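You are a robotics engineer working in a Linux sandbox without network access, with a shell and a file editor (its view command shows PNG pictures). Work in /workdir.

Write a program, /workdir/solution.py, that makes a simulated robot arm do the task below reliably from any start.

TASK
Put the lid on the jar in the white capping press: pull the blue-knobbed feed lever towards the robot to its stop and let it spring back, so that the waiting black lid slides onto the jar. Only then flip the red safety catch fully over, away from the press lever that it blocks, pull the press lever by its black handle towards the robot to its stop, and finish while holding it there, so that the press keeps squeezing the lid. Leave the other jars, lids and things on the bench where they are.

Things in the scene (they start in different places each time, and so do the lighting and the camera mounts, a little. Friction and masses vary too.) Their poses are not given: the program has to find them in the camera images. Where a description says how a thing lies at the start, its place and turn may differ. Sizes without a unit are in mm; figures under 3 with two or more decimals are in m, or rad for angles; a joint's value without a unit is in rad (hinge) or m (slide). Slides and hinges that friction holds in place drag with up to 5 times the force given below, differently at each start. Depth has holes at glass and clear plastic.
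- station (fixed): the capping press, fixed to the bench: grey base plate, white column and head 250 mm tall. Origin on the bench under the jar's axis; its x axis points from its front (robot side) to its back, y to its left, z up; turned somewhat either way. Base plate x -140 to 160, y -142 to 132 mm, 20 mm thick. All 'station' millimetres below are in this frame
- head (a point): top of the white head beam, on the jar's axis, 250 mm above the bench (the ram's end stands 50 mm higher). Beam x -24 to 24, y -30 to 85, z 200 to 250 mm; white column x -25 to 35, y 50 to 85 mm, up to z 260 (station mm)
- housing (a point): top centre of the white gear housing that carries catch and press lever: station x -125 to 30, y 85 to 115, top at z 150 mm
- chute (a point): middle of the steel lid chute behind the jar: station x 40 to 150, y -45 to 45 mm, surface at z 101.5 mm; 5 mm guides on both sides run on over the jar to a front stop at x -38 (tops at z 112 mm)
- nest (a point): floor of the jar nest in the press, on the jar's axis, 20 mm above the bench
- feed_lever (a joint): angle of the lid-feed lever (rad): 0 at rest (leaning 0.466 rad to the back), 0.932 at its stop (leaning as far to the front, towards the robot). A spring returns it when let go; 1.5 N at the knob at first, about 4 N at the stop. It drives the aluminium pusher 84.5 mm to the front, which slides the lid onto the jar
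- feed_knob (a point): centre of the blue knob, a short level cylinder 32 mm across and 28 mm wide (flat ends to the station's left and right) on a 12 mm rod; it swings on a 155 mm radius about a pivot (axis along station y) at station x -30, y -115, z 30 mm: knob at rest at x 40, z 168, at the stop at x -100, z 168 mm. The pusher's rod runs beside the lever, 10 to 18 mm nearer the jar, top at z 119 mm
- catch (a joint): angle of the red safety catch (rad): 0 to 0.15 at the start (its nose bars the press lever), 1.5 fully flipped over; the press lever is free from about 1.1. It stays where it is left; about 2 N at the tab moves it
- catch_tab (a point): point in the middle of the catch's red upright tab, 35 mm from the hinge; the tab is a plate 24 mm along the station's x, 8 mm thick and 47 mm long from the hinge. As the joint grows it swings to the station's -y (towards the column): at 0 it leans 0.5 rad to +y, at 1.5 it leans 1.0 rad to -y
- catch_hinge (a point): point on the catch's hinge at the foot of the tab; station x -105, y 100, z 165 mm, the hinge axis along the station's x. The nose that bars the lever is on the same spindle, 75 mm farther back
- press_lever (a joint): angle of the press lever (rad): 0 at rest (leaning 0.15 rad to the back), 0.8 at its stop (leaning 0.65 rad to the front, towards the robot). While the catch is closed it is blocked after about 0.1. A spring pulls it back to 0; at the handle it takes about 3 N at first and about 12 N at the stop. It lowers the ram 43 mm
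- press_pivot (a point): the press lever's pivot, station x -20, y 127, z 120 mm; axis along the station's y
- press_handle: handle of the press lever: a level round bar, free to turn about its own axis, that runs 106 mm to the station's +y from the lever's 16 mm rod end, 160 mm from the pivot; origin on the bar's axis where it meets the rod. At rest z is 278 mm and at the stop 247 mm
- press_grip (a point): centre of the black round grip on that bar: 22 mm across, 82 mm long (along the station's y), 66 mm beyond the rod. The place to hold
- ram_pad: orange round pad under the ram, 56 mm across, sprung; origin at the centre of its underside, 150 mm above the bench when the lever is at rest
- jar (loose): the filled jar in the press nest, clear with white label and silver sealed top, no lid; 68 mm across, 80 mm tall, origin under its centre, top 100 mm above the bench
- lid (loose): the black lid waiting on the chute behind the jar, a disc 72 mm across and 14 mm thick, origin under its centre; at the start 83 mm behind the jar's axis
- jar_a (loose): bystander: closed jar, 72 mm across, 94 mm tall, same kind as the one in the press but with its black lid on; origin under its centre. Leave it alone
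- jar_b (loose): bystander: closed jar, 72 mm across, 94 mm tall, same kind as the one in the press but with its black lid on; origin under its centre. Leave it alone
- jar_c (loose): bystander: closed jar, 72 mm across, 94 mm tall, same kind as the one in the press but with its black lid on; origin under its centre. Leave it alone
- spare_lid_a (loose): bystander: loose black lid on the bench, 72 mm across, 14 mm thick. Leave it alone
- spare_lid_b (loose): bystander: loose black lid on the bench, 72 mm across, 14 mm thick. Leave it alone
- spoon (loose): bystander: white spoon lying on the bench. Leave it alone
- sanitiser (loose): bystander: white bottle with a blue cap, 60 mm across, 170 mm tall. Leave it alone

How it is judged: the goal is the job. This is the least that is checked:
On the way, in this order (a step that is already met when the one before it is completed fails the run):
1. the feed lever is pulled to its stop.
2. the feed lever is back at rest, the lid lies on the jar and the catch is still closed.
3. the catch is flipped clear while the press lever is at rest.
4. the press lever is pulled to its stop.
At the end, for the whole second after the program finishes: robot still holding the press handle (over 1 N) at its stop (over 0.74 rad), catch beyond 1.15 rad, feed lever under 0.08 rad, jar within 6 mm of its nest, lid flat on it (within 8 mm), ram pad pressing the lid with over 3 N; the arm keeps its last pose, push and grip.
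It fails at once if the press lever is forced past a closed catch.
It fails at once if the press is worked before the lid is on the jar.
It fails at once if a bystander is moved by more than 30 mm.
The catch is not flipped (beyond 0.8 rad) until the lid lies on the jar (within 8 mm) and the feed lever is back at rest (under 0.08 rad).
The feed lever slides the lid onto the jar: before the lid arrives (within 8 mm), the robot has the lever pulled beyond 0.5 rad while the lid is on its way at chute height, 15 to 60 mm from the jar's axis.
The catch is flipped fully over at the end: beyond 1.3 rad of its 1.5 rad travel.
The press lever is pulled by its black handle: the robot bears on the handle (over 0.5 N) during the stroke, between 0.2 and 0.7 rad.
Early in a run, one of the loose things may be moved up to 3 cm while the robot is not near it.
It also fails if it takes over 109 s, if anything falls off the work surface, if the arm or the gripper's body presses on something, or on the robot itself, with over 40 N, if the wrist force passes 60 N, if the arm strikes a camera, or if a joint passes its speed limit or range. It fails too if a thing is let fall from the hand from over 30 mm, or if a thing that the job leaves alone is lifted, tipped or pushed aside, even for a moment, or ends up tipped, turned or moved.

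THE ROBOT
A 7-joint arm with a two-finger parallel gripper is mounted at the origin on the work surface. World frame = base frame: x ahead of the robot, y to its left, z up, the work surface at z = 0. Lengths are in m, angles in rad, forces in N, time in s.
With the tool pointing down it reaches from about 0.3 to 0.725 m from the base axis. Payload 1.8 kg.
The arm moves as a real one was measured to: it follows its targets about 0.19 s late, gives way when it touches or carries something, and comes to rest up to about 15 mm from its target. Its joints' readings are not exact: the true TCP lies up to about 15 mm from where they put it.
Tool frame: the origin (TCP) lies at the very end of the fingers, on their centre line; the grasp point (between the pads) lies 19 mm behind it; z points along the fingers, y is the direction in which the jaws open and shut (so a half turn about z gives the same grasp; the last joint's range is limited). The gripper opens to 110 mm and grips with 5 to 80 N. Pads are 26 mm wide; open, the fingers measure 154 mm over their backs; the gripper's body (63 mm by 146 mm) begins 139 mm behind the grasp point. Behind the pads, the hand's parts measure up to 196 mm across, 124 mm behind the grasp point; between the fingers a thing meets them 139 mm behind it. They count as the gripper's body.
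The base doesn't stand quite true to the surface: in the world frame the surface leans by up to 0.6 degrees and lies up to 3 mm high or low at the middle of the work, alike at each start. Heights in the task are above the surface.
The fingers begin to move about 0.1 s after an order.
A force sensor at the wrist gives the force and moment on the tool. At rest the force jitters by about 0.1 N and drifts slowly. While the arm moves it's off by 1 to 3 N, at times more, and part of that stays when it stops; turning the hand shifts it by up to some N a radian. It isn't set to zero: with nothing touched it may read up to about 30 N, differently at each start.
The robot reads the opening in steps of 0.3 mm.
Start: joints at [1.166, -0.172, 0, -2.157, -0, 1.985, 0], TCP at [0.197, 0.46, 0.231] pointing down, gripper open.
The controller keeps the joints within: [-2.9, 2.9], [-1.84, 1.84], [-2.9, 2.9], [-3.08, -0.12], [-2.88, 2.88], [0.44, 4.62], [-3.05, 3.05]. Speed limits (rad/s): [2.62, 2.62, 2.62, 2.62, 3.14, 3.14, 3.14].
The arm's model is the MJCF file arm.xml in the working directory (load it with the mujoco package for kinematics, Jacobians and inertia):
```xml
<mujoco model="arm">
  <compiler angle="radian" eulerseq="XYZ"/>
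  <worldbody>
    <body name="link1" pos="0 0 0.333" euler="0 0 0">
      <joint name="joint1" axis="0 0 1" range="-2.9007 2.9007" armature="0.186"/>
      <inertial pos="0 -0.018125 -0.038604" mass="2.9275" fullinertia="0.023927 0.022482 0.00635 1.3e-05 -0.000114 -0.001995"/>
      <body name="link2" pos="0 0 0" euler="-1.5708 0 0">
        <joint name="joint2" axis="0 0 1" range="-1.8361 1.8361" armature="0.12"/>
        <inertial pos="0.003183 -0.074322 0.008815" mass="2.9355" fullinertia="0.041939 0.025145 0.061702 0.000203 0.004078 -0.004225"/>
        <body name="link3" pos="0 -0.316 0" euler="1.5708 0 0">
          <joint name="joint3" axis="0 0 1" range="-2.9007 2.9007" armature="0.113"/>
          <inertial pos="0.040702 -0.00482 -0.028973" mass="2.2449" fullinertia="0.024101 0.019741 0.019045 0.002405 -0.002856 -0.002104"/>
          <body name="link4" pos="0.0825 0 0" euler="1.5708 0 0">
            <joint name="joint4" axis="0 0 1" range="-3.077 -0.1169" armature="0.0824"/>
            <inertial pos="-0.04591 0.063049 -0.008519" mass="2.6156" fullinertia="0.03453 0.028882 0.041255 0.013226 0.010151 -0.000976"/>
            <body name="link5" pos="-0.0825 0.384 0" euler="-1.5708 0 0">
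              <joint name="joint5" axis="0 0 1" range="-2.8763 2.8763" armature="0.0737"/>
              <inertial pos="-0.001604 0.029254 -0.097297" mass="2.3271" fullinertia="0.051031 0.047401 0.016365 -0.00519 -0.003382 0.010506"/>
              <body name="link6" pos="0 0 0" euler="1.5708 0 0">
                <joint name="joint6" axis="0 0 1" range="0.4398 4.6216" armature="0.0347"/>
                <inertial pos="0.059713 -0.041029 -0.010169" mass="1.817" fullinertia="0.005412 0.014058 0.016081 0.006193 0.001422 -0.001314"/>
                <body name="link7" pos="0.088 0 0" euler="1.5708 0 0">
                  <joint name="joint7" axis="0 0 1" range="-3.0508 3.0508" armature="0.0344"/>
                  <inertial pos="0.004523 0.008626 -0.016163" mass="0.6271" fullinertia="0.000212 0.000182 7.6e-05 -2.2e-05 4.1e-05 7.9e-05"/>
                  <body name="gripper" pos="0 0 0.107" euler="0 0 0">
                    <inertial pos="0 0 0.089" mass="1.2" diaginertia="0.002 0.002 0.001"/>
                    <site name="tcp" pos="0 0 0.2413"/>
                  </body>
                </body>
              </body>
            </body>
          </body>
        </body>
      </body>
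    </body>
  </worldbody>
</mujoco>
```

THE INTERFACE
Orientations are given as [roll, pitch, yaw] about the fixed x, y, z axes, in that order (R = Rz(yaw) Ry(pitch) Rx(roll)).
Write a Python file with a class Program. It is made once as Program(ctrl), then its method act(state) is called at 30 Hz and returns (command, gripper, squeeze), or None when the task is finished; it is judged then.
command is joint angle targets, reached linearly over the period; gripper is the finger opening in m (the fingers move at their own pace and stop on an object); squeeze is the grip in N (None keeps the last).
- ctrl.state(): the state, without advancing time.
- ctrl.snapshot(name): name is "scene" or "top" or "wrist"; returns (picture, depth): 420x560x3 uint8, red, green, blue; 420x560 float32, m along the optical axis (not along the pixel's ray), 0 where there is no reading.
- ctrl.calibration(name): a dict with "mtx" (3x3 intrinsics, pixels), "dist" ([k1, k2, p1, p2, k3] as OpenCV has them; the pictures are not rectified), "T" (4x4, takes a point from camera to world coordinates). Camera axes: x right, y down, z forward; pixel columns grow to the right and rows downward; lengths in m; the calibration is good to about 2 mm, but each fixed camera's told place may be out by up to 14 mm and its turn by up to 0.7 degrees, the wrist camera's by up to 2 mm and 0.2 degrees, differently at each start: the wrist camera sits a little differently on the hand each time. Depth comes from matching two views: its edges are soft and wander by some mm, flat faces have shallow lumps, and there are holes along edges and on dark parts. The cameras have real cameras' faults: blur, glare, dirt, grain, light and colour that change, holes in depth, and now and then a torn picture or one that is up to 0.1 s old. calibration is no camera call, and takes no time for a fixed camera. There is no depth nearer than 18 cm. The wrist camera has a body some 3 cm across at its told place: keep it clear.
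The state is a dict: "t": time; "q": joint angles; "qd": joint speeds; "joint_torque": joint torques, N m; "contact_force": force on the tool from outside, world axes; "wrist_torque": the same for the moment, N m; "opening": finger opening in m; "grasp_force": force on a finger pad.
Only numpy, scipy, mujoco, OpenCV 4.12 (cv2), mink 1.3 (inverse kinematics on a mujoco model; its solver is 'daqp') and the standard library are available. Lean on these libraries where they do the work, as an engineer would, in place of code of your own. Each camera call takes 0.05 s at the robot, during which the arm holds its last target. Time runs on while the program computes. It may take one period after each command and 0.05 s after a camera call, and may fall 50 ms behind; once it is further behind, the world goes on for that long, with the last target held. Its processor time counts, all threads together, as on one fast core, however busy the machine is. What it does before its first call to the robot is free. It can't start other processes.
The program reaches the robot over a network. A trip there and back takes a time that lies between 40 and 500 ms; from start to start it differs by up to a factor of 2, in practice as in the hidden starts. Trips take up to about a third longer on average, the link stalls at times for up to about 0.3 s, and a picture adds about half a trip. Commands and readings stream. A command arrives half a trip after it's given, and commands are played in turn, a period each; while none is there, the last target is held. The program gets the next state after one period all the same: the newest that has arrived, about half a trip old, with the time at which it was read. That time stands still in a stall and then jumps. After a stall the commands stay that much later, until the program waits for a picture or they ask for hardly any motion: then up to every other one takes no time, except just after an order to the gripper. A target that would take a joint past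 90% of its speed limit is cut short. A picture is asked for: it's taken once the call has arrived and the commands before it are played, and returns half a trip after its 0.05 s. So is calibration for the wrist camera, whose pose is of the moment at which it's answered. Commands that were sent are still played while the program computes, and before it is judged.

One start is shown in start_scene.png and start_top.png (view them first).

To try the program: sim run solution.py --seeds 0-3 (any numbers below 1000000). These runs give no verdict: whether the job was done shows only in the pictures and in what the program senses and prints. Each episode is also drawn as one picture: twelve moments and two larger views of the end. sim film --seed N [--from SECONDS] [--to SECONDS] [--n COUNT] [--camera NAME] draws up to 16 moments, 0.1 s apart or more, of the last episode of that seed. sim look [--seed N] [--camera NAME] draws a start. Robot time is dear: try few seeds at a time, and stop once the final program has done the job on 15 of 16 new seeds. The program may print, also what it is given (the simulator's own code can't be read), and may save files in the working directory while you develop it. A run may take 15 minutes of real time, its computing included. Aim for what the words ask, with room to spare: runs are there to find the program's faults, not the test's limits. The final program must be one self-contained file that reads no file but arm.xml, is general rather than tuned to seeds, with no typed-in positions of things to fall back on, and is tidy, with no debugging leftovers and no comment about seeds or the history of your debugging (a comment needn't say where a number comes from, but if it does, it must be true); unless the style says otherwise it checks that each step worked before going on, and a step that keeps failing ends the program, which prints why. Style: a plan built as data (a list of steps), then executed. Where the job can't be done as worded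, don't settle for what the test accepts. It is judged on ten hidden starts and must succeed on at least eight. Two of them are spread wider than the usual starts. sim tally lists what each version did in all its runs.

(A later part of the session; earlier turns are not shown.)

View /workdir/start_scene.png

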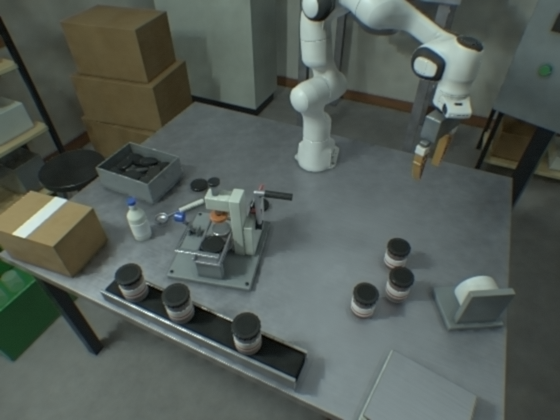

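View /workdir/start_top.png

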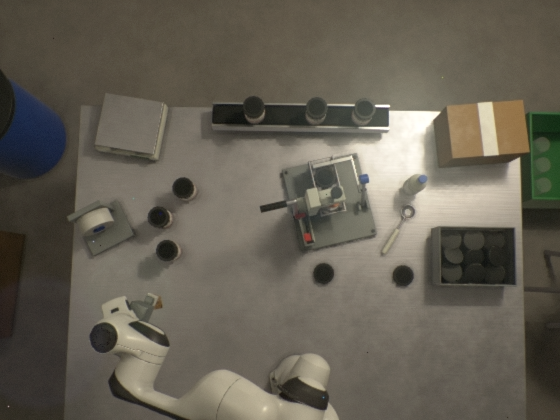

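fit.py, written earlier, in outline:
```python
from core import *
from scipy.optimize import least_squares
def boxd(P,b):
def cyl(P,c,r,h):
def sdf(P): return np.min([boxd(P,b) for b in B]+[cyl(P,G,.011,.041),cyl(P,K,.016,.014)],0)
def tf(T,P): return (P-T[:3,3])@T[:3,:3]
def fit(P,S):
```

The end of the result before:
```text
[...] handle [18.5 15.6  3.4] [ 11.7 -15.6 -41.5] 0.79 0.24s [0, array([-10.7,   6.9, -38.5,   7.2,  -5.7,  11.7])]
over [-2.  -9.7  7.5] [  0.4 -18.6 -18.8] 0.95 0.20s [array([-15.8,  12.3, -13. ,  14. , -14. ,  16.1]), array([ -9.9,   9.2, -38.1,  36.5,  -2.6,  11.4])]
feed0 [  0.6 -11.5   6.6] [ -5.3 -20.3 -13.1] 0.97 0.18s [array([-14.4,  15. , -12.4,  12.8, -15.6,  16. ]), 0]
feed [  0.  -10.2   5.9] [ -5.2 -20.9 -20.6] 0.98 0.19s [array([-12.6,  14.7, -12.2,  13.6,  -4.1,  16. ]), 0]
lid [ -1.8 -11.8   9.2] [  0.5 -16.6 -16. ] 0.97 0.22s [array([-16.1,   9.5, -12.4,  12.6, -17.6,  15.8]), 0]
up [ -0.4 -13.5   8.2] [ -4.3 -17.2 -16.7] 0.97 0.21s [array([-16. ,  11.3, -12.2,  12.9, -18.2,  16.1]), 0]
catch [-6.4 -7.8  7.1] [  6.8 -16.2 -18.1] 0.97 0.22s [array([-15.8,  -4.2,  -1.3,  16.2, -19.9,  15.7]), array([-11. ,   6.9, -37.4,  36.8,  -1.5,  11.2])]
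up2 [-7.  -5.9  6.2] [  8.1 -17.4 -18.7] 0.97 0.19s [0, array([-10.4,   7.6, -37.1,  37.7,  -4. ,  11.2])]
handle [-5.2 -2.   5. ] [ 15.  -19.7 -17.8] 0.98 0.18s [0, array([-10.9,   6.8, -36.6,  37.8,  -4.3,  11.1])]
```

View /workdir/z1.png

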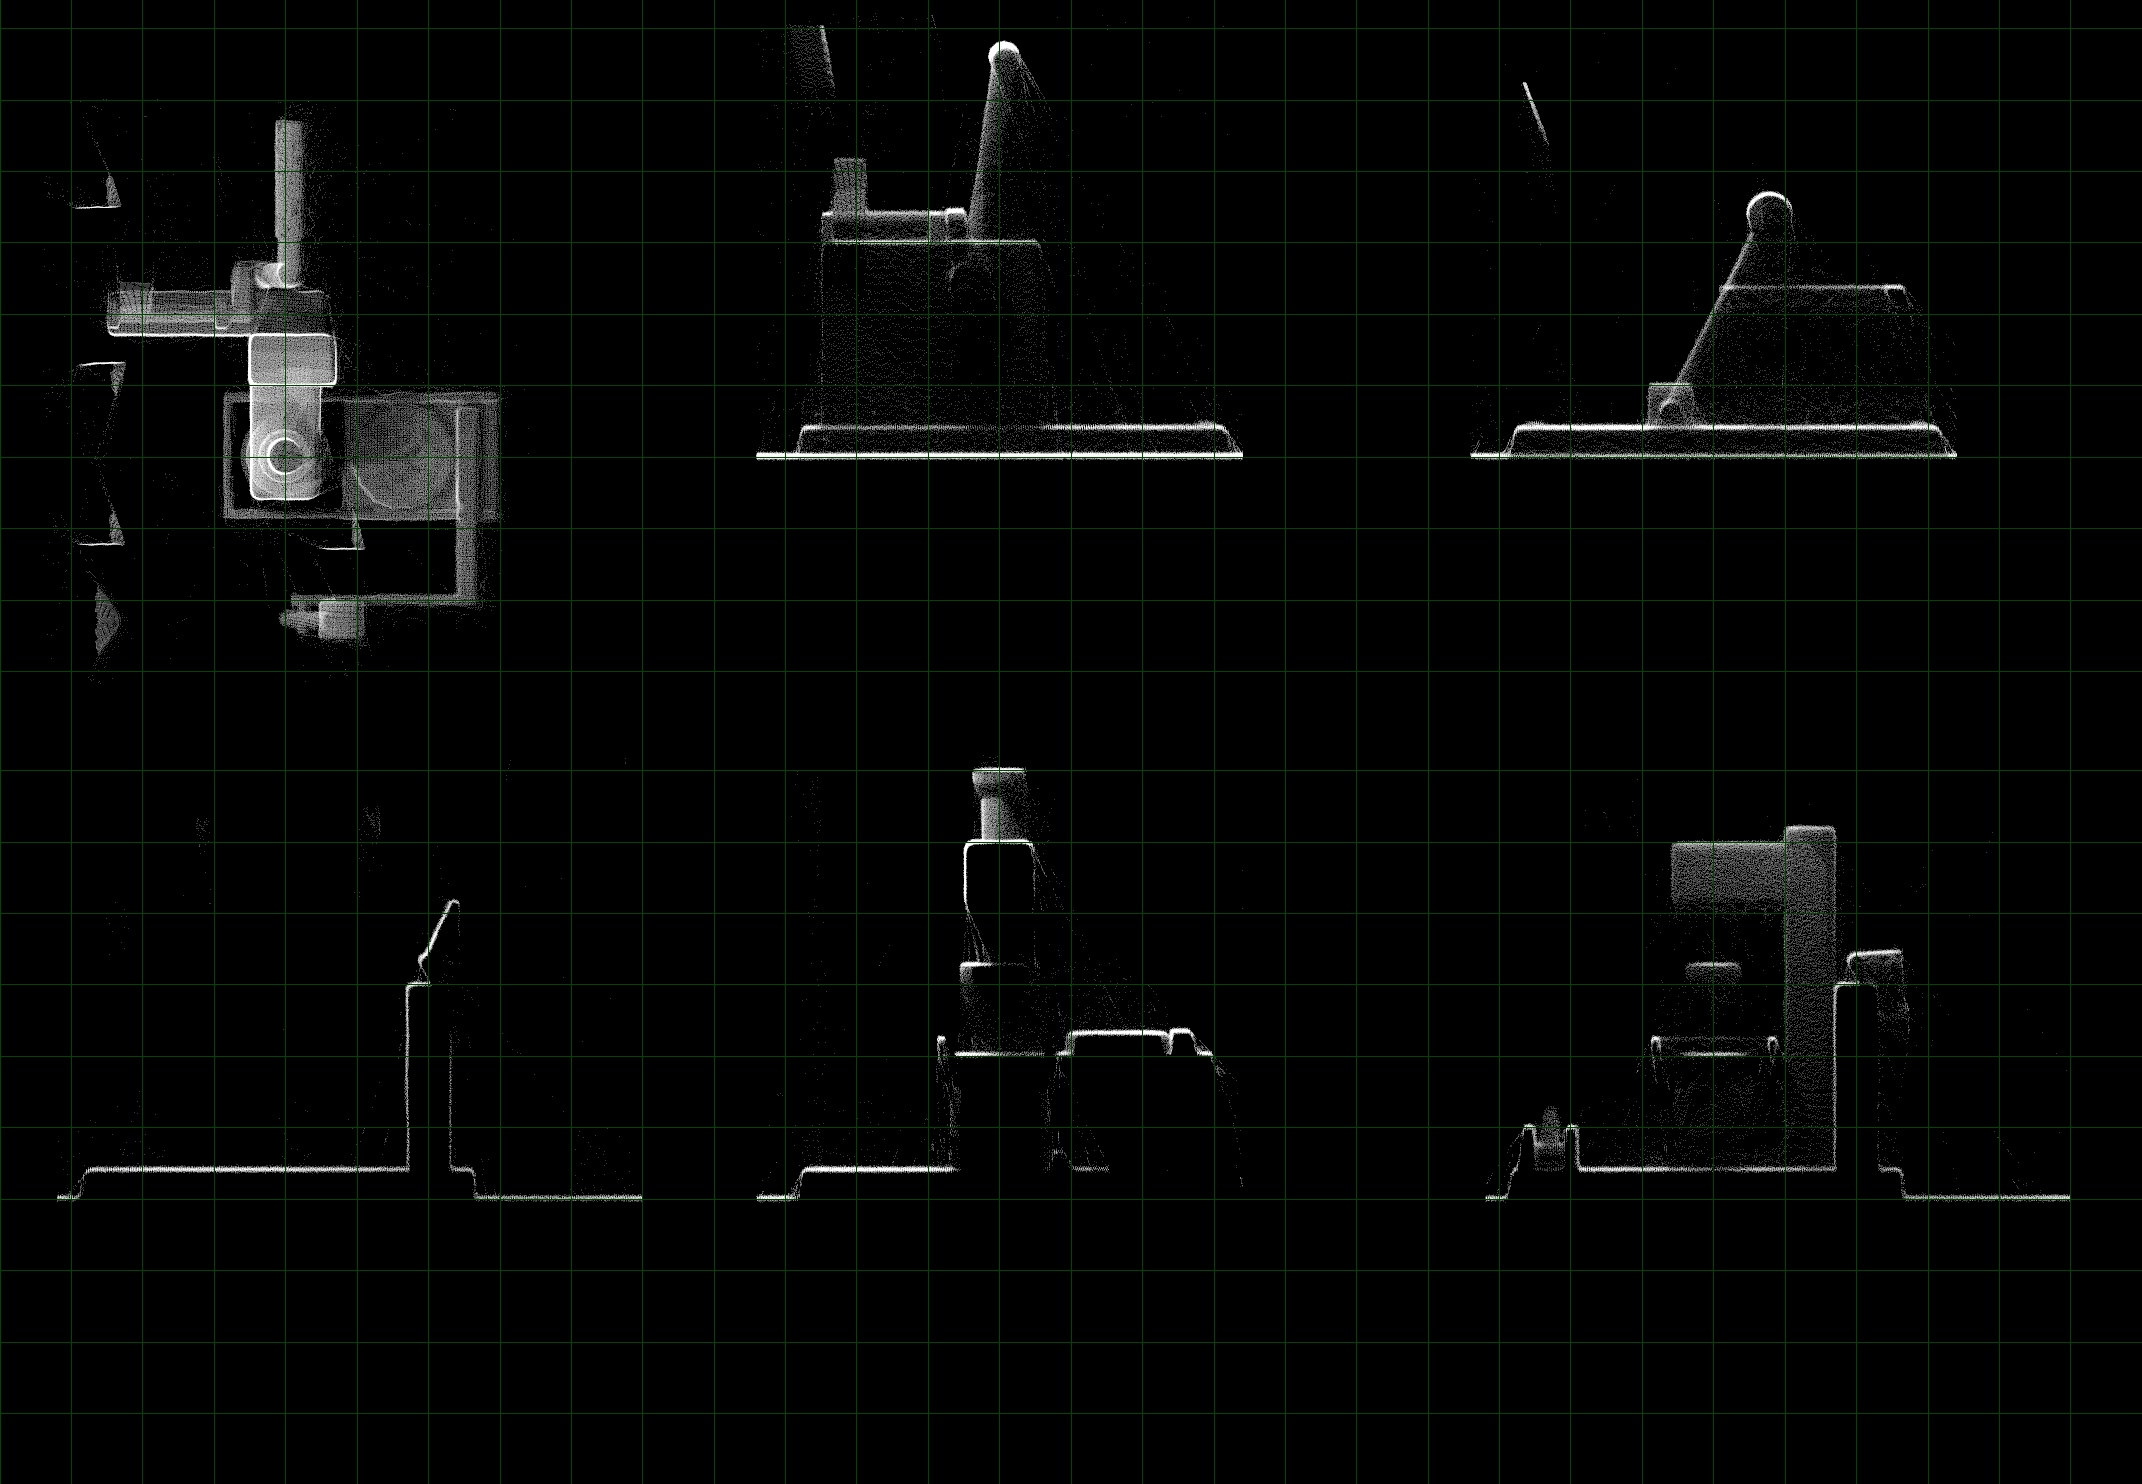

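```bash
cd /workdir; python -c "
from fit import *
import pickle
np.set_printoptions(precision=1,suppress=True,linewidth=150)
D=pickle.load(open('d/v_0.617_0.033.pkl','rb')); a=Arm(0)
for n in ('lid','catch'):
  im,dep,cal,st=D[n]; P=tf(a.fk(st['q']),cloud(dep,cal)[dep>0])*1000; P=P[(P[:,2]<8)&(np.abs(P[:,0])<20)&(np.abs(P[:,1])<90)]
  for z in range(4,-45,-4):
    Q=P[np.abs(P[:,2]-z)<1]
    if len(Q): print(n,z,len(Q),np.percentile(Q[:,1],[1,99]),np.percentile(Q[:,0],[1,50,99]))
for st,q in D['log'][205:290:3]: print('%.2f'%st['t'],a.fk(q)[:3,3]*1000,(a.fk(st['q'])[:3,3]-a.fk(q)[:3,3])*1000,(st['q']-q)*1000,st['contact_force'],'%.3f'%np.abs(st['qd']).max())
"; python -c "import matplotlib"
```

```text
lid 4 5 [-16.7  18.5] [2.  3.1 7.5]
lid 0 3 [-1.7 19.7] [ 3.6  5.9 10.2]
lid -4 6 [-46.2  12.1] [-17.3  10.2  11.4]
lid -8 19 [-8.9  4. ] [ 8.9 10.9 11.7]
lid -12 19 [-22.5   7.2] [ 2.4 11.2 12.2]
lid -16 36 [-13.   27.4] [ 3.1 10.8 12. ]
lid -20 47 [-28.3  38. ] [-2.6 10.8 12.2]
lid -24 49 [-13.   32.3] [ 1.8 11.1 12.3]
lid -28 61 [-21.4  17.3] [ 7.5 10.8 12.3]
lid -32 68 [-18.3  16.4] [ 9.  10.9 12.2]
lid -36 61 [-17.9  19.2] [ 9.6 11.2 12.2]
lid -40 86 [-23.3  28.9] [ 6.6 11.1 12.1]
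lid -44 74 [-31.   32.7] [-13.6  11.2  12.1]
catch 4 4 [-58.5  83.5] [-11.1  -4.1   8.5]
catch 0 9 [-72.7  78.5] [-15.7   3.8  10.7]
catch -4 17 [-73.6  67. ] [-9.5  8.5 11. ]
catch -8 65 [-62.1  75.4] [-12.9   4.9  11.6]
catch -12 74 [-68.3  69.2] [-11.    5.4  11.6]
catch -16 86 [-70.5  71.4] [-14.9   6.2  11.8]
catch -20 106 [-77.2  63.9] [-12.2   7.2  11.8]
catch -24 102 [-65.7  69.1] [-14.6   7.2  12.1]
catch -28 134 [-82.1  69.8] [-18.    8.4  12. ]
catch -32 131 [-73.8  70. ] [-14.7   9.   12.2]
catch -36 154 [-72.9  71.3] [-17.7   7.7  12.3]
catch -40 199 [-75.8  80.1] [-14.    9.6  12.1]
catch -44 177 [-77.   76.5] [-13.3   9.4  12. ]
8.86 [639.2 -96.4 250. ] [-26.4  -0.8  58.9] [   2.4  -99.2   -1.7   29.7  -19.2 -130.4   19.4] [ -2.6  -7.7 -25.1] 0.540
8.96 [639.2 -96.4 250. ] [-16.7  -2.   31.9] [  2.5 -58.4  -1.7  11.6 -19.2 -75.5  19.4] [ -2.4  -7.7 -26.9] 0.524
9.06 [639.2 -96.4 250. ] [-9.1 -3.   6.9] [  2.5 -17.6  -1.8   0.9 -19.2 -31.7  19.4] [ -0.9  -8.1 -27.6] 0.360
9.15 [639.2 -96.4 250. ] [-5.2 -3.5 -7.1] [  2.5   7.8  -1.8  -0.6 -19.2 -11.3  19.4] [ -0.4  -8.1 -28.5] 0.184
9.23 [639.2 -96.4 250. ] [ -3.6  -3.7 -11.5] [  2.5  16.5  -1.8  -0.6 -19.2  -4.1  19.4] [ -1.   -7.2 -27.8] 0.037
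9.35 [639.2 -96.4 250. ] [ -3.   -3.8 -10.4] [  2.5  15.1  -1.7  -0.6 -19.2  -2.6  19.4] [ -1.4  -7.2 -26. ] 0.028
9.45 [639.2 -96.4 250. ] [-2.7 -3.8 -8.7] [  2.4  12.4  -1.7  -0.6 -19.2  -2.6  19.4] [ -1.6  -7.2 -26. ] 0.024
9.55 [639.2 -96.4 250. ] [-2.6 -3.8 -7.5] [  2.5  10.6  -1.7  -0.6 -19.2  -2.6  19.4] [ -1.6  -7.3 -26.1] 0.012
9.62 [638.4 -96.2 249.9] [-1.7 -4.  -7.1] [  2.5  13.3  -1.8   4.2 -19.3  -5.1  19.4] [ -1.8  -7.3 -26.2] 0.003
10.58 [627.6 -94.7 247.9] [ 9.  -5.5 -5.1] [  2.7  56.4  -1.8  68.4 -19.5 -38.9  19.8] [ -1.7  -7.4 -26.2] 0.001
10.66 [607.  -91.8 244.3] [29.7 -8.4 -1.4] [  3.2 137.2  -1.7 185.5 -20.2 -99.8  20.8] [ -1.7  -7.2 -26.2] 0.001
10.76 [579.9 -88.  239.4] [ 56.7 -12.2   3.4] [   3.9  240.8   -1.7  329.3  -21.1 -172.1   22.3] [ -1.8  -7.2 -26.2] 0.001
10.88 [549.9 -83.8 234.1] [ 86.7 -16.4   8.7] [   4.8  355.    -1.7  478.7  -22.5 -242.9   24.2] [ -1.8  -7.4 -26.2] 0.001
10.97 [520.6 -79.6 228.9] [116.3 -20.6  14.2] [   5.8  468.    -1.7  615.7  -24.1 -299.9   26.5] [ -0.9  -7.3 -25.7] 0.103
11.07 [495.3 -76.1 224.4] [140.  -23.8  18. ] [   6.8  556.1   -1.7  705.9  -25.7 -321.1   28.7] [  0.   -7.6 -25.3] 0.440
11.17 [477.5 -73.6 221.2] [150.1 -25.   18.5] [   7.5  595.4   -1.7  724.9  -27.  -305.1   30.5] [ -0.2  -7.1 -25.8] 0.840
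11.28 [470.8 -72.6 220. ] [138.2 -22.8  15.4] [   7.8  550.6   -1.7  641.8  -27.4 -249.3   31.2] [ -0.2  -6.7 -25.8] 1.200
11.37 [470.8 -72.6 220. ] [115.5 -18.9  12.1] [   7.9  465.1   -1.7  523.8  -26.9 -191.6   31.2] [ -1.   -8.6 -26.5] 1.349
11.47 [470.8 -72.6 220. ] [ 83.7 -13.7   8.7] [   7.9  348.6   -1.7  377.1  -26.1 -131.4   31.2] [ -1.9  -6.9 -25.6] 1.337
11.58 [470.8 -72.6 220. ] [51.5 -8.4  4.7] [  7.9 230.2  -1.7 238.9 -25.4 -83.6  31.2] [ -2.1  -7.4 -27.1] 1.187
11.67 [470.8 -72.6 220. ] [29.8 -4.9  1.3] [  7.9 148.   -1.8 148.9 -25.1 -57.3  31.2] [ -3.2  -6.4 -27.1] 0.958
11.78 [470.8 -72.6 220. ] [ 9.7 -1.7 -1.9] [  7.9  68.2  -1.8  66.8 -25.1 -37.2  31.2] [ -3.5  -6.9 -26.3] 0.558
11.88 [470.8 -72.6 220. ] [ 0.3 -0.2 -2.9] [  7.9  26.1  -1.8  26.2 -25.1 -27.1  31.2] [ -2.9  -7.5 -26.2] 0.240
11.97 [470.8 -72.6 220. ] [-2.2  0.2 -2.9] [  7.9  12.5  -1.8  13.2 -25.1 -21.9  31.2] [ -2.1  -7.  -26. ] 0.074
12.07 [470.8 -72.6 220. ] [-2.3  0.2 -3. ] [  7.9  10.3  -1.8   9.9 -24.9 -18.3  31.2] [ -1.5  -7.2 -26.4] 0.024
12.18 [470.8 -72.6 220. ] [-2.   0.2 -2.9] [  7.8  10.2  -1.7   9.5 -24.6 -16.9  31.2] [ -1.7  -7.2 -26.3] 0.007
12.26 [470.8 -72.6 220. ] [-1.8  0.2 -2.8] [  7.9  10.3  -1.7   9.5 -24.5 -16.3  31.2] [ -1.6  -7.4 -26.1] 0.004
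13.15 [470.8 -72.6 224.2] [-1.7  0.2 -6.9] [  7.9  -0.7  -1.8 -21.5 -23.3  24.8  30.2] [ -1.6  -7.2 -26.2] 0.001
13.25 [470.8 -72.6 234.1] [ -1.7   0.2 -16.8] [  7.7 -30.8  -1.8 -96.8 -21.1 119.6  28.1] [ -1.7  -7.2 -26.1] 0.001
Traceback (most recent call last):
  File "<string>", line 1, in <module>
    import matplotlib
ModuleNotFoundError: No module named 'matplotlib'
```

```bash
cd /workdir; cat > solution.py <<'E'
"""Cap the jar in the press: feed the lid, flip the safety catch, pull and hold the press lever.

The press is found in depth pictures: roughly from a fixed camera, then again from the wrist
before each lever, which cancels most of the arm's own position error. Every stroke ends on the
force felt at the lever's stop. PLAN, at the end of the file, lists the steps and their checks.
Lengths are in m, and in the station's frame unless a name or comment says otherwise.
"""
from collections import deque
from dataclasses import dataclass

import cv2
import mink
import mujoco
import numpy as np
from scipy.optimize import least_squares
from scipy.spatial.transform import Rotation, Slerp

DT = 1 / 30
MM = 1e-3
TIME_LIMIT = 105.0


class Failed(Exception):
    """An action or a check did not work out."""


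# ---------------------------------------------------------------- geometry

def mm(*values):
    return np.array(values, float) * MM


def rot(axis, angle):
    return Rotation.from_euler(axis, angle).as_matrix()


def pose(position, rotation):
    T = np.eye(4)
    T[:3, :3], T[:3, 3] = rotation, position
    return T


def into(frame, points):
    """World points expressed in the given frame."""
    return (points - frame[:3, 3]) @ frame[:3, :3]


def signed_distance(excess):
    return np.linalg.norm(np.maximum(excess, 0), axis=1) + np.minimum(excess.max(1), 0)


def box_distance(points, box):
    low, high = box[::2], box[1::2]
    return signed_distance(np.abs(points - (low + high) / 2) - (high - low) / 2)


def inside(points, box):
    return ((points >= box[::2]) & (points <= box[1::2])).all(1)


# ---------------------------------------------------------------- the press

@dataclass(frozen=True)
class Lever:
    """A lever that swings to the station's -x and ends in a cylinder along y."""
    pivot: np.ndarray
    length: float
    rest_lean: float
    travel: float
    radius: float
    half_width: float

    def end(self, angle):
        lean = self.rest_lean - np.asarray(angle)
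        return self.pivot + self.length * np.stack([np.sin(lean), 0 * lean, np.cos(lean)], -1)

    def distance(self, points, angle=0.0):
        x, y, z = (points - self.end(angle)).T
        return signed_distance(np.stack([np.hypot(x, z) - self.radius, np.abs(y) - self.half_width], 1))


FEED = Lever(mm(-30, -115, 30), 0.155, 0.466, 0.932, 0.016, 0.014)
PRESS = Lever(mm(-20, 193, 120), 0.160, 0.15, 0.8, 0.011, 0.041)
CATCH_HINGE, CATCH_REST_LEAN, CATCH_TRAVEL, TAB_HALF_THICKNESS = mm(-105, 100, 165), 0.5, 1.5, 0.004
LID_RADIUS = 0.036

# Boxes: x from, x to, y from, y to, z from, z to.
BENCH = mm(-900, 900, -900, 900, -100, 0)
PLATE = mm(-140, 160, -142, 132, 0, 20)
BEAM = mm(-24, 24, -30, 85, 200, 250)
COLUMN = mm(-25, 35, 50, 85, 20, 260)
HOUSING = mm(-125, 30, 85, 115, 20, 150)
CHUTE = mm(40, 150, -45, 45, 20, 108)
HANDLE = mm(-7, 15, 135, 234, 267, 289)
KNOB = mm(24, 56, -129, -101, 152, 184)
SURROUNDINGS = mm(-190, 190, -170, 260, -60, 330)


# ---------------------------------------------------------------- perception

def point_cloud(depth, calibration):
    """World points of all pixels that have a depth reading."""
    rows, columns = np.nonzero(depth > 0)
    if len(rows) < 5000:
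        raise Failed("the depth picture is nearly empty")
    pixels = np.stack([columns, rows], 1).astype(np.float32)[:, None]
    rays = cv2.undistortPoints(pixels, calibration["mtx"], calibration["dist"])[:, 0]
    points = np.column_stack([rays, np.ones(len(rays))]) * depth[rows, columns, None]
    return points @ calibration["T"][:3, :3].T + calibration["T"][:3, 3]


def skyline():
    """Sample points on the press as it looks from above."""
    boxes = np.array([PLATE, BEAM, COLUMN, HOUSING, CHUTE, HANDLE, KNOB])
    samples = []
    for box, pitch in zip(boxes, mm(40, 14, 14, 14, 25, 11, 14)):
        for x in np.arange(box[0] + pitch / 2, box[1], pitch):
            for y in np.arange(box[2] + pitch / 2, box[3], pitch):
                over = (boxes[:, 0] <= x) & (x <= boxes[:, 1]) & (boxes[:, 2] <= y) & (y <= boxes[:, 3])
                samples.append((x, y, boxes[over, 5].max()))
    return np.array(samples)


def search_station(points):
    """Slide and turn the skyline over a height map of the bench; return best pose and its score."""
    cell, corner, shape, border = 0.006, np.array([0.05, -0.75]), (180, 250), 42
    cells = np.floor((points[:, :2] - corner) / cell).astype(int)
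    keep = ((cells >= 0) & (cells < shape)).all(1) & (points[:, 2] > -0.05) & (points[:, 2] < 0.34)
    heights = np.full(shape, -1, np.float32)
    np.maximum.at(heights, tuple(cells[keep].T), points[keep, 2])
    heights -= np.median(heights[heights > -1])
    samples = skyline()
    match = {z: np.clip(1 - np.abs(heights - z) / (0.035 if z > 0.05 else 0.015), 0, 1).astype(np.float32)
             for z in set(samples[:, 2])}
    rows, columns = shape[0] - 2 * border, shape[1] - 2 * border
    best_pose, best_score = None, -1.0
    for yaw in np.arange(-1.0, 1.01, 0.04):
        shifts = np.round((samples @ rot("z", yaw).T)[:, :2] / cell).astype(int) + border
        score = sum(match[z][i:i + rows, j:j + columns] for (i, j), z in zip(shifts, samples[:, 2]))
        peak = np.unravel_index(score.argmax(), score.shape)
        if score[peak] > best_score:
            x, y = corner + (np.array(peak) + border + 0.5) * cell
            best_pose, best_score = pose([x, y, 0], rot("z", yaw)), score[peak]
    return best_pose, best_score / len(samples)


def station_distance(points):
    solids = [box_distance(points, box) for box in (BENCH, PLATE, BEAM, COLUMN, HOUSING)]
    return np.min(solids + [FEED.distance(points), PRESS.distance(points)], axis=0)


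def thin_out(points, count):
    return points[::len(points) // count + 1]


def fit_station(points, station, gates):
    """Refine the station's pose on world points, with ever tighter gates on their distance."""
    def nudge(x):
        return pose(x[:3], Rotation.from_rotvec(x[3:]).as_matrix())

    for gate in gates:
        near = into(station, thin_out(points, 50000))
        near = near[inside(near, SURROUNDINGS)]
        near = near[np.abs(station_distance(near)) < gate]
        tall = near[:, 2] > 0.035
        if tall.sum() < 200:
            raise Failed("the wrist camera sees too little of the press")
        near = np.vstack([thin_out(near[tall], 2000), thin_out(near[~tall], 1200)])
        fit = least_squares(lambda x: station_distance(into(nudge(x), near)), np.zeros(6), loss="cauchy",
                            f_scale=gate / 4, x_scale=[1, 1, 1, 6, 6, 6], max_nfev=15, xtol=1e-4, ftol=1e-4)
        station = station @ nudge(fit.x)
    if np.mean(np.abs(fit.fun) < 0.003) < 0.87:
        raise Failed("the press model does not fit the wrist picture")
    return station


def lever_angle(points, lever):
    """The angle at which most points lie on the lever's end cylinder."""
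    x, y, z = (points - lever.pivot).T
    points = points[(np.abs(y) < lever.half_width) & (np.abs(np.hypot(x, z) - lever.length) < 0.02) & (z > 0.1)]
    angles = np.arange(-0.1, lever.travel + 0.1, 0.01)
    support = [np.exp(-(lever.distance(points, angle) / 0.002) ** 2).sum() for angle in angles]
    if max(support) < 30:
        raise Failed("a lever is not to be seen")
    return angles[np.argmax(support)]


def catch_angle(points, camera):
    """The catch's angle, from the face of its tab that is turned to the camera."""
    x, y, z = (points - CATCH_HINGE).T
    radius, lean = np.hypot(y, z), np.arctan2(y, z)
    tab = (np.abs(x) < 0.010) & (radius > 0.020) & (radius < 0.044) & (lean > -1.3) & (lean < 0.9)
    if tab.sum() < 25:
        raise Failed("the catch is not to be seen")
    side = np.sign(np.arctan2(*(camera - CATCH_HINGE)[1:]) - np.median(lean[tab]))
    return CATCH_REST_LEAN - np.median(lean[tab] - side * np.arcsin(TAB_HALF_THICKNESS / radius[tab]))


def lid_offset(points):
    """How far behind the jar's axis the lid lies: its disc covers its top and no lower point."""
    points = points[inside(points, mm(-35, 116, -35, 35, 96, 120))]
    top = points[:, 2] > 0.110
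    vote = top.astype(float) - (points[:, 2] < 0.105)
    offsets = np.arange(-0.004, 0.1, MM)
    score = np.array([vote[np.hypot(points[:, 0] - x, points[:, 1]) < LID_RADIUS].sum() for x in offsets])
    if score.max() < 60:
        raise Failed("the lid is not to be seen")
    return offsets[score >= 0.99 * score.max()].mean()


# ---------------------------------------------------------------- strokes

@dataclass(frozen=True)
class Hand:
    """How the hand is held: tilt points the fingers to the back, roll to +y, turn spins them."""
    tilt: float
    roll: float = 0.0
    turn: float = 0.0

    def rotation(self, tilt):
        return rot("x", self.roll) @ rot("y", -tilt) @ rot("z", self.turn) @ rot("x", np.pi)


class Path:
    """A TCP path that ends at a lever's stop and runs on straight beyond it."""

    def __init__(self, corners, overrun=0.06, pitch=0.5 * MM):
        direction = corners[-1] - corners[-2]
        corners = np.vstack([corners, corners[-1] + overrun * direction / np.linalg.norm(direction)])
        lengths = np.r_[0, np.cumsum(np.linalg.norm(np.diff(corners, axis=0), axis=1))]
        self.stop, self.end = lengths[-2:]
        self.lengths = np.arange(0, self.end, pitch)
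        self.points = np.stack([np.interp(self.lengths, lengths, column) for column in corners.T], 1)
        self.tangents = np.gradient(self.points, pitch, axis=0)

    def at(self, length):
        return np.array([np.interp(length, self.lengths, column) for column in self.points.T])

    def project(self, point):
        """Length along the path, direction there and sideways error of a point."""
        i = np.argmin(np.linalg.norm(self.points - point, axis=1))
        error, tangent = self.points[i] - point, self.tangents[i]
        return self.lengths[i], tangent, error - tangent * (error @ tangent)


def feed_path(hand):
    """The shut fingers hook behind the knob with their narrow side."""
    hook = hand @ mm(16 + 13, 0, 16)
    return Path(FEED.end(np.linspace(-0.09, FEED.travel, 60)) + hook)


def catch_path(hand):
    """The back of the shut fingers raises the tab; their tip then presses it over."""
    lean = np.linspace(0, CATCH_REST_LEAN - CATCH_TRAVEL, 30)
    along, off = 0.031, TAB_HALF_THICKNESS + MM
    arc = np.stack([0 * lean, along * np.sin(lean) + off * np.cos(lean), along * np.cos(lean) - off * np.sin(lean)], 1)
    return Path(CATCH_HINGE + np.vstack([mm(0, 43, 20), mm(0, 18, 29), arc]))


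def press_path(hand):
    """The handle lies between the pads, a little deeper than the grasp point."""
    return Path(PRESS.end(np.linspace(0, PRESS.travel, 60)) + hand @ mm(0, 0, 23))


@dataclass(frozen=True)
class Stroke:
    hand: Hand
    path: callable
    speed: float
    stop_force: float    # a push this hard near the end of the path is the lever's stop
    jam_force: float     # a force this large anywhere ends the stroke as failed
    steered: bool        # correct sideways errors; a gripped lever guides the hand by itself


FEED_STROKE = Stroke(Hand(0.15), feed_path, 0.045, stop_force=10, jam_force=25, steered=True)
CATCH_STROKE = Stroke(Hand(0.1, roll=-0.35), catch_path, 0.018, stop_force=18, jam_force=35, steered=True)
PRESS_STROKE = Stroke(Hand(0.35, turn=np.pi / 2), press_path, 0.035, stop_force=20, jam_force=38, steered=False)


# ---------------------------------------------------------------- the robot

class Kinematics:
    def __init__(self):
        self.model = mujoco.MjModel.from_xml_path("arm.xml")
        self.configuration = mink.Configuration(self.model)
        self.tool = mink.FrameTask("tcp", "site", position_cost=1.0, orientation_cost=0.5, lm_damping=1e-2)
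        self.elbow = mink.PostureTask(self.model, cost=[0, 0, 0.02, 0, 0, 0, 0])
        self.elbow.set_target(np.zeros(7))
        self.limits = [mink.ConfigurationLimit(self.model, min_distance_from_limits=0.06)]

    def forward(self, q):
        self.configuration.update(q)
        return self.configuration.get_transform_frame_to_world("tcp", "site").as_matrix()

    def inverse(self, target, q, iterations=2):
        self.configuration.update(q)
        self.tool.set_target(mink.SE3.from_matrix(target))
        for _ in range(iterations):
            step = mink.solve_ik(self.configuration, [self.tool, self.elbow], 1.0, "daqp",
                                 damping=1e-4, limits=self.limits)
            self.configuration.integrate_inplace(step, 1.0)
        return self.configuration.q.copy()

    def comfortable(self, target, q):
        """Whether the pose is reached with the elbow neither stretched nor folded up."""
        q = self.inverse(target, q, 15)
        return np.linalg.norm(self.forward(q)[:3, 3] - target[:3, 3]) < MM and -2.8 < q[3] < -1.0


class Program:
    """Runs PLAN. Actions are generators that yield once per control period."""

    def __init__(self, ctrl):
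        self.ctrl = ctrl
        self.kinematics = Kinematics()
        self.state = ctrl.state()
        self.forces = deque([self.state["contact_force"]], maxlen=4)
        self.force_zero = self.state["contact_force"]
        self.q, self.opening, self.squeeze = self.state["q"].copy(), 0.11, 20.0
        self.station = None               # the station's pose in the world
        self.points = self.camera = None  # the latest wrist cloud and where it was taken from
        self.stroke = self.hand = self.path = None
        self.progress = 0.0               # commanded length along the path
        self.trim = np.zeros(3)           # added to path targets against the arm's resting error
        self.runner = self.run(PLAN)

    def act(self, state):
        self.state = state
        self.forces.append(state["contact_force"])
        if state["t"] > TIME_LIMIT:
            print("Stopped: out of time.")
            return None
        try:
            next(self.runner)
        except StopIteration:
            return None
        return self.q, self.opening, self.squeeze

    def run(self, plan):
        for step in plan:
            for attempt in range(1, step.tries + 1):
                try:
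                    yield from self.perform(step.actions)
                    print(f"{self.state['t']:5.1f} s  {step.name}: {step.check(self)}")
                    break
                except Failed as failure:
                    print(f"{self.state['t']:5.1f} s  {step.name}, try {attempt} failed: {failure}")
                    reason = failure
                try:
                    yield from self.perform(step.recovery)
                except Failed as failure:
                    print(f"Stopped: could not recover from '{step.name}': {failure}")
                    return
            else:
                print(f"Stopped: '{step.name}' keeps failing: {reason}")
                return

    def perform(self, actions):
        for action, *arguments in actions:
            yield from action(self, *arguments)

    # ------------------------------------------------------------ senses

    def tcp(self):
        return into(self.station, self.kinematics.forward(self.state["q"])[:3, 3])

    def force(self):
        """The force with which the tool pushes on its surroundings."""
        return (self.force_zero - np.mean(self.forces, axis=0)) @ self.station[:3, :3]

    def find_roughly(self):
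        for camera in ("top", "scene"):
            _, depth = self.ctrl.snapshot(camera)
            station, score = search_station(point_cloud(depth, self.ctrl.calibration(camera)))
            if score > 0.4:
                self.station = station
                return
            yield
        raise Failed("the fixed cameras do not show the press")

    def look(self, gates=(0.02, 0.008)):
        """Refit the station from the wrist; a picture that does not fit is taken again."""
        yield from self.rest()
        for remaining in (2, 1, 0):
            _, depth = self.ctrl.snapshot("wrist")
            calibration = self.ctrl.calibration("wrist")
            try:
                points = point_cloud(depth, calibration)
                in_tool = into(self.kinematics.forward(self.state["q"]), points)
                points = points[~inside(in_tool, mm(-25, 25, -100, 100, -200, 6))]
                self.station = fit_station(points, self.station, gates)
                break
            except Failed:
                if not remaining:
                    raise
            yield
        self.points = into(self.station, points)
        self.camera = into(self.station, calibration["T"][:3, 3])

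    # ------------------------------------------------------------ free motion

    def wait(self, seconds):
        for _ in range(round(seconds / DT)):
            yield

    def rest(self):
        """Wait until the commands under way are played and the arm is still."""
        yield from self.wait(0.6)
        moved = start = self.state["t"]
        while self.state["t"] < min(moved + 0.2, start + 2.5):
            if np.abs(self.state["qd"]).max() > 0.025:
                moved = self.state["t"]
            yield

    def set_jaws(self, opening, squeeze=20.0):
        self.opening, self.squeeze = opening, squeeze
        yield

    def glide(self, target, speed, guard=np.inf):
        """Move the TCP straight to a world pose; give up if the force passes the guard."""
        start = self.kinematics.forward(self.q)
        ends = Rotation.from_matrix([start[:3, :3], target[:3, :3]])
        shift, turning = target[:3, 3] - start[:3, 3], Slerp([0, 1], ends)
        duration = max(np.linalg.norm(shift) / speed, (ends[0].inv() * ends[1]).magnitude() / 0.8, 0.5)
        for u in np.linspace(0, 1, int(duration / DT) + 1)[1:]:
            if np.linalg.norm(self.force()) > guard:
                raise Failed("the hand ran into something")
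            u = u * u * (3 - 2 * u)
            self.q = self.kinematics.inverse(pose(start[:3, 3] + u * shift, turning(u).as_matrix()), self.q)
            yield

    def rise(self, height):
        target = self.kinematics.forward(self.q)
        target[2, 3] = max(target[2, 3], height)
        yield from self.glide(target, 0.15)

    def go(self, position):
        yield from self.glide(self.station @ pose(position, self.hand), 0.18)

    # ------------------------------------------------------------ working a lever

    def prepare(self, stroke):
        """Choose the hand tilt nearest the preferred one at which the arm reaches the whole stroke."""
        yield
        for tilt in sorted(np.arange(-0.15, 0.71, 0.05), key=lambda t: abs(t - stroke.hand.tilt)):
            hand = stroke.hand.rotation(tilt)
            path = stroke.path(hand)
            ends = path.at(0) + mm(0, 0, 70), path.at(path.stop + 0.02)
            if all(self.kinematics.comfortable(self.station @ pose(end, hand), self.q) for end in ends):
                self.stroke, self.hand, self.path = stroke, hand, path
                self.progress, self.trim = 0.0, np.zeros(3)
                return
        raise Failed("the lever is out of reach")

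    def path_pose(self, back=0.0):
        """The world pose at the present progress, drawn back along the fingers."""
        return self.station @ pose(self.path.at(self.progress) + self.trim - back * self.hand[:, 2], self.hand)

    def hover(self, back):
        yield from self.glide(self.path_pose(back), 0.15)

    def engage(self, back):
        """Come down to the start of the path, trimming the resting error above it and on it."""
        yield from self.hover(back)
        yield from self.rest()
        self.force_zero = np.mean(self.forces, axis=0)
        self.trim += self.path.at(0) - back * self.hand[:, 2] - self.tcp()
        yield from self.glide(self.path_pose(), 0.04, guard=12)
        for _ in range(4):
            yield from self.rest()
            error = self.path.at(0) - self.tcp()
            if np.linalg.norm(self.force()) > 8:
                raise Failed("the fingers landed on something")
            if np.linalg.norm(error) < 0.004:
                break
            self.trim += error
            yield from self.glide(self.path_pose(), 0.04, guard=12)
        else:
            raise Failed("the hand does not settle at the lever")
        self.force_zero = np.mean(self.forces, axis=0)

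    def grip_handle(self):
        yield from self.set_jaws(0.0, 50.0)
        yield from self.wait(0.7)
        yield from self.rest()
        self.confirm_grip()

    def confirm_grip(self):
        if abs(self.state["opening"] - 2 * PRESS.radius) > 0.008 or self.state["grasp_force"] < 10:
            raise Failed(f"the handle is not in the hand (opening {self.state['opening'] / MM:.0f} mm)")

    def advance(self, speed):
        """One period along the path. Returns how far the hand is from the stop, and its push."""
        length, tangent, error = self.path.project(self.tcp())
        if np.linalg.norm(self.force()) > self.stroke.jam_force:
            raise Failed(f"the lever jams {(self.path.stop - length) / MM:.0f} mm before its stop")
        if self.stroke.steered:
            self.trim = np.clip(self.trim + 0.6 * DT * error, -0.025, 0.025)
        self.progress += speed * DT
        self.q = self.kinematics.inverse(self.path_pose(), self.q)
        return self.path.stop - length, self.force() @ tangent

    def pull_to_stop(self):
        """Follow the path, creeping at its end, until the stop is felt."""
        speed, creep = 0.0, 0.010
        while self.progress < self.path.end:
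            speed = min(speed + 0.08 * DT, self.stroke.speed, creep + max(self.path.stop - self.progress, 0) * 1.5)
            to_go, push = self.advance(speed)
            yield
            if to_go < 0.008 and push > self.stroke.stop_force:
                return
            if to_go < -0.015:
                break
        raise Failed("the lever's stop was not felt")

    def hold(self, seconds):
        """Ease the push to a little over the stop force and keep it there."""
        push = self.stroke.stop_force
        for _ in range(round(seconds / DT)):
            _, push = self.advance(np.clip(0.4 * MM * (self.stroke.stop_force + 3 - push), -0.005, 0.005))
            yield
        yield from self.rest()

    def back_along_path(self, distance):
        goal = max(self.progress - distance, 0)
        while self.progress > goal:
            self.progress -= 0.04 * DT
            self.q = self.kinematics.inverse(self.path_pose(), self.q)
            yield

    # ------------------------------------------------------------ checks

    def check_ready(self):
        feed, press = lever_angle(self.points, FEED), lever_angle(self.points, PRESS)
        if max(feed, press) > 0.08:
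            raise Failed(f"the levers are not at rest (feed {feed:.2f} rad, press {press:.2f} rad)")
        return f"at {self.station[:2, 3].round(3)} m, both levers at rest"

    def check_lid(self):
        feed, lid = lever_angle(self.points, FEED), lid_offset(self.points)
        report = f"feed lever at {feed:.2f} rad, lid {lid / MM:.0f} mm from the jar's axis"
        if feed > 0.06 or abs(lid) > 0.006:
            raise Failed(report)
        return report

    def check_catch(self):
        angle = catch_angle(self.points, self.camera)
        report = f"catch at {angle:.2f} rad"
        if angle < 1.38:
            raise Failed(report)
        return report

    def check_press(self):
        self.confirm_grip()
        length, tangent, _ = self.path.project(self.tcp())
        angle, push = length / PRESS.length, self.force() @ tangent
        report = f"lever at {angle:.2f} rad, held with {push:.0f} N"
        if angle < 0.76 or push < 16:
            raise Failed(report)
        return report


# ---------------------------------------------------------------- the plan

@dataclass(frozen=True)
class Step:
    name: str
    actions: list
    check: callable
    recovery: list
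    tries: int = 3


P = Program
ABOVE_PRESS = 0.36
OVERVIEW, FEED_VIEW, LID_VIEW, CATCH_VIEW = mm(-60, 20, 360), mm(20, -125, 260), mm(-90, -125, 250), mm(-120, 110, 270)

PLAN = [
    Step("find the press",
         [(P.find_roughly,), (P.rise, ABOVE_PRESS), (P.prepare, FEED_STROKE), (P.go, OVERVIEW),
          (P.look, (0.045, 0.02, 0.008))],
         P.check_ready,
         recovery=[]),
    Step("feed the lid",
         [(P.prepare, FEED_STROKE), (P.set_jaws, 0.0), (P.go, FEED_VIEW * (1, 1, 0) + (0, 0, 0.34)),
          (P.go, FEED_VIEW), (P.look,),
          (P.engage, 0.05), (P.pull_to_stop,), (P.hold, 0.4),
          (P.set_jaws, 0.06), (P.wait, 1.0), (P.go, LID_VIEW), (P.set_jaws, 0.0), (P.look,)],
         P.check_lid,
         recovery=[(P.set_jaws, 0.06), (P.wait, 1.0), (P.rise, 0.26)]),
    Step("flip the catch",
         [(P.prepare, CATCH_STROKE), (P.set_jaws, 0.0), (P.go, CATCH_VIEW), (P.look,),
          (P.engage, 0.045), (P.pull_to_stop,), (P.back_along_path, 0.02), (P.rise, 0.25),
          (P.go, CATCH_VIEW), (P.look,)],
         P.check_catch,
         recovery=[(P.back_along_path, 0.02), (P.rise, 0.26)]),
    Step("press and hold",
         [(P.rise, 0.35), (P.prepare, PRESS_STROKE), (P.set_jaws, 0.07), (P.hover, 0.09), (P.look,),
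          (P.engage, 0.055), (P.grip_handle,), (P.pull_to_stop,), (P.hold, 2.0)],
         P.check_press,
         recovery=[(P.back_along_path, np.inf), (P.rest,), (P.set_jaws, 0.07), (P.wait, 1.0), (P.hover, 0.09)]),
]
E
cat > dbg_tail.py <<'E'

import pickle
_Base=Program
class _C:
    def __init__(s,c): s.c=c; s.shots=[]
    def state(s): return s.c.state()
    def snapshot(s,n):
        r=s.c.snapshot(n); s.shots.append([n,r[0],r[1],None]); return r
    def calibration(s,n):
        r=s.c.calibration(n); s.shots[-1][3]=r; return r
class Program(_Base):
    def __init__(s,c):
        s.log=[]; s.looks=[]; s.cur=''; s._pts=None
        super().__init__(_C(c))
    def perform(s,actions):
        for a,*r in actions:
            s.cur=a.__name__; yield from a(s,*r)
            if s.cur=='look': s.looks.append((s.state['t'],s.station,s.points.astype(np.float32),s.camera))
            if s.cur=='pull_to_stop':
                l,t,e=s.path.project(s.tcp()); print('   stop t %.1f past %.1f lead %.1f F'%(s.state['t'],(l-s.path.stop)*1e3,(s.progress-l)*1e3),s.force().round(1),'err',(e*1e3).round(1),'trim',(s.trim*1e3).round(1),'tilt %.2f q4 %.2f'%(np.arcsin(s.hand[0,2]),s.q[3]))
    def act(s,st):
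        r=super().act(st)
        if s.path is not None:
            l,t,e=s.path.project(s.tcp()); s.log.append((st['t'],s.cur,s.tcp(),s.force(),(l-s.path.stop),s.progress-s.path.stop,s.force()@t,e,s.trim.copy(),st['opening'],st['grasp_force']))
        if r is None:
            n='/workdir/d/r_%.3f_%.3f.pkl'%tuple(s.looks[0][1][:2,3]) if s.looks else '/workdir/d/r_fail.pkl'
            pickle.dump(dict(log=s.log,looks=s.looks,shots=s.ctrl.shots),open(n,'wb')); print(n,'yaw %.2f'%np.arctan2(s.station[1,0],s.station[0,0]))
        return r
E
cat > lg.py <<'E'
import pickle,sys,numpy as np
np.set_printoptions(precision=1,suppress=True,linewidth=200)
D=pickle.load(open(sys.argv[1],'rb')); a,b=float(sys.argv[2]),float(sys.argv[3]); k=int(sys.argv[4]) if len(sys.argv)>4 else 8
for t,c,p,F,l,pr,push,e,tr,op,gf in D['log'][::k]:
    if a<t<b: print('%.1f %-12s'%(t,c[:12]),p*1e3,'F',F,'l %.1f cmd %.1f push %.1f'%(l*1e3,pr*1e3,push),'e',e*1e3,'tr',tr*1e3,'%.0f %.0f'%(op*1e3,gf))
E
OMP_NUM_THREADS=1 python -c "
from solution import *
import pickle,glob,time
for f in sorted(glob.glob('d/v_*')):
    D=pickle.load(open(f,'rb')); S=D['S']; g=(.045,.02,.008)
    for n in ('over','feed','lid','catch','handle'):
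        im,dep,cal,st=D[n]; t=time.time(); P_=point_cloud(dep,cal); S=fit_station(P_,S,g); g=(.02,.008); Q=into(S,P_); o=[]
        for fn in (lambda:lever_angle(Q,FEED),lambda:lever_angle(Q,PRESS),lambda:catch_angle(Q,into(S,cal['T'][:3,3])),lambda:lid_offset(Q)):
            try:o.append(round(float(fn()),3))
            except Failed: o.append(None)
        print(n,S[:3,3].round(4),o,round(time.time()-t,2))
for f in sorted(glob.glob('d/s*')):
    D=pickle.load(open(f,'rb'))
    print([(S[:2,3].round(3),round(float(s),2)) for S,s in (search_station(point_cloud(*D[n][1:])) for n in ('top','scene'))])
print(Hand(0,roll=-.35).rotation(0)[:,2])
"
```

```text
over [0.5232 0.1573 0.0058] [-0.0, -0.0, 0.053, 0.083] 0.26
feed [0.5248 0.1559 0.005 ] [-0.0, None, None, 0.083] 0.14
lid [0.524  0.1547 0.0084] [-0.0, None, 0.047, 0.082] 0.15
catch [0.519  0.1585 0.0051] [-0.01, None, 0.047, None] 0.16
handle [0.5169 0.1608 0.0026] [None, -0.0, None, None] 0.14
over [0.6138 0.0235 0.0076] [-0.0, -0.0, 0.059, 0.083] 0.24
feed [0.6155 0.0228 0.006 ] [-0.01, None, None, 0.083] 0.14
lid [0.6138 0.0216 0.0093] [-0.0, None, 0.068, 0.082] 0.16
catch [0.6095 0.026  0.0071] [-0.0, -0.0, 0.049, 0.09] 0.19
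handle [0.6116 0.0318 0.005 ] [None, -0.0, None, 0.084] 0.14
[(array([0.497, 0.177]), 0.57), (array([0.515, 0.159]), 0.59)]
[(array([0.617, 0.033]), 0.6), (array([0.599, 0.039]), 0.56)]
[(array([0.533, 0.057]), 0.58), (array([0.521, 0.063]), 0.49)]
[(array([ 0.533, -0.057]), 0.6), (array([ 0.539, -0.039]), 0.52)]
[(array([0.557, 0.069]), 0.55), (array([0.569, 0.063]), 0.5)]
[(array([0.599, 0.117]), 0.58), (array([0.611, 0.117]), 0.52)]
[ 0.         -0.34289781 -0.93937271]
```

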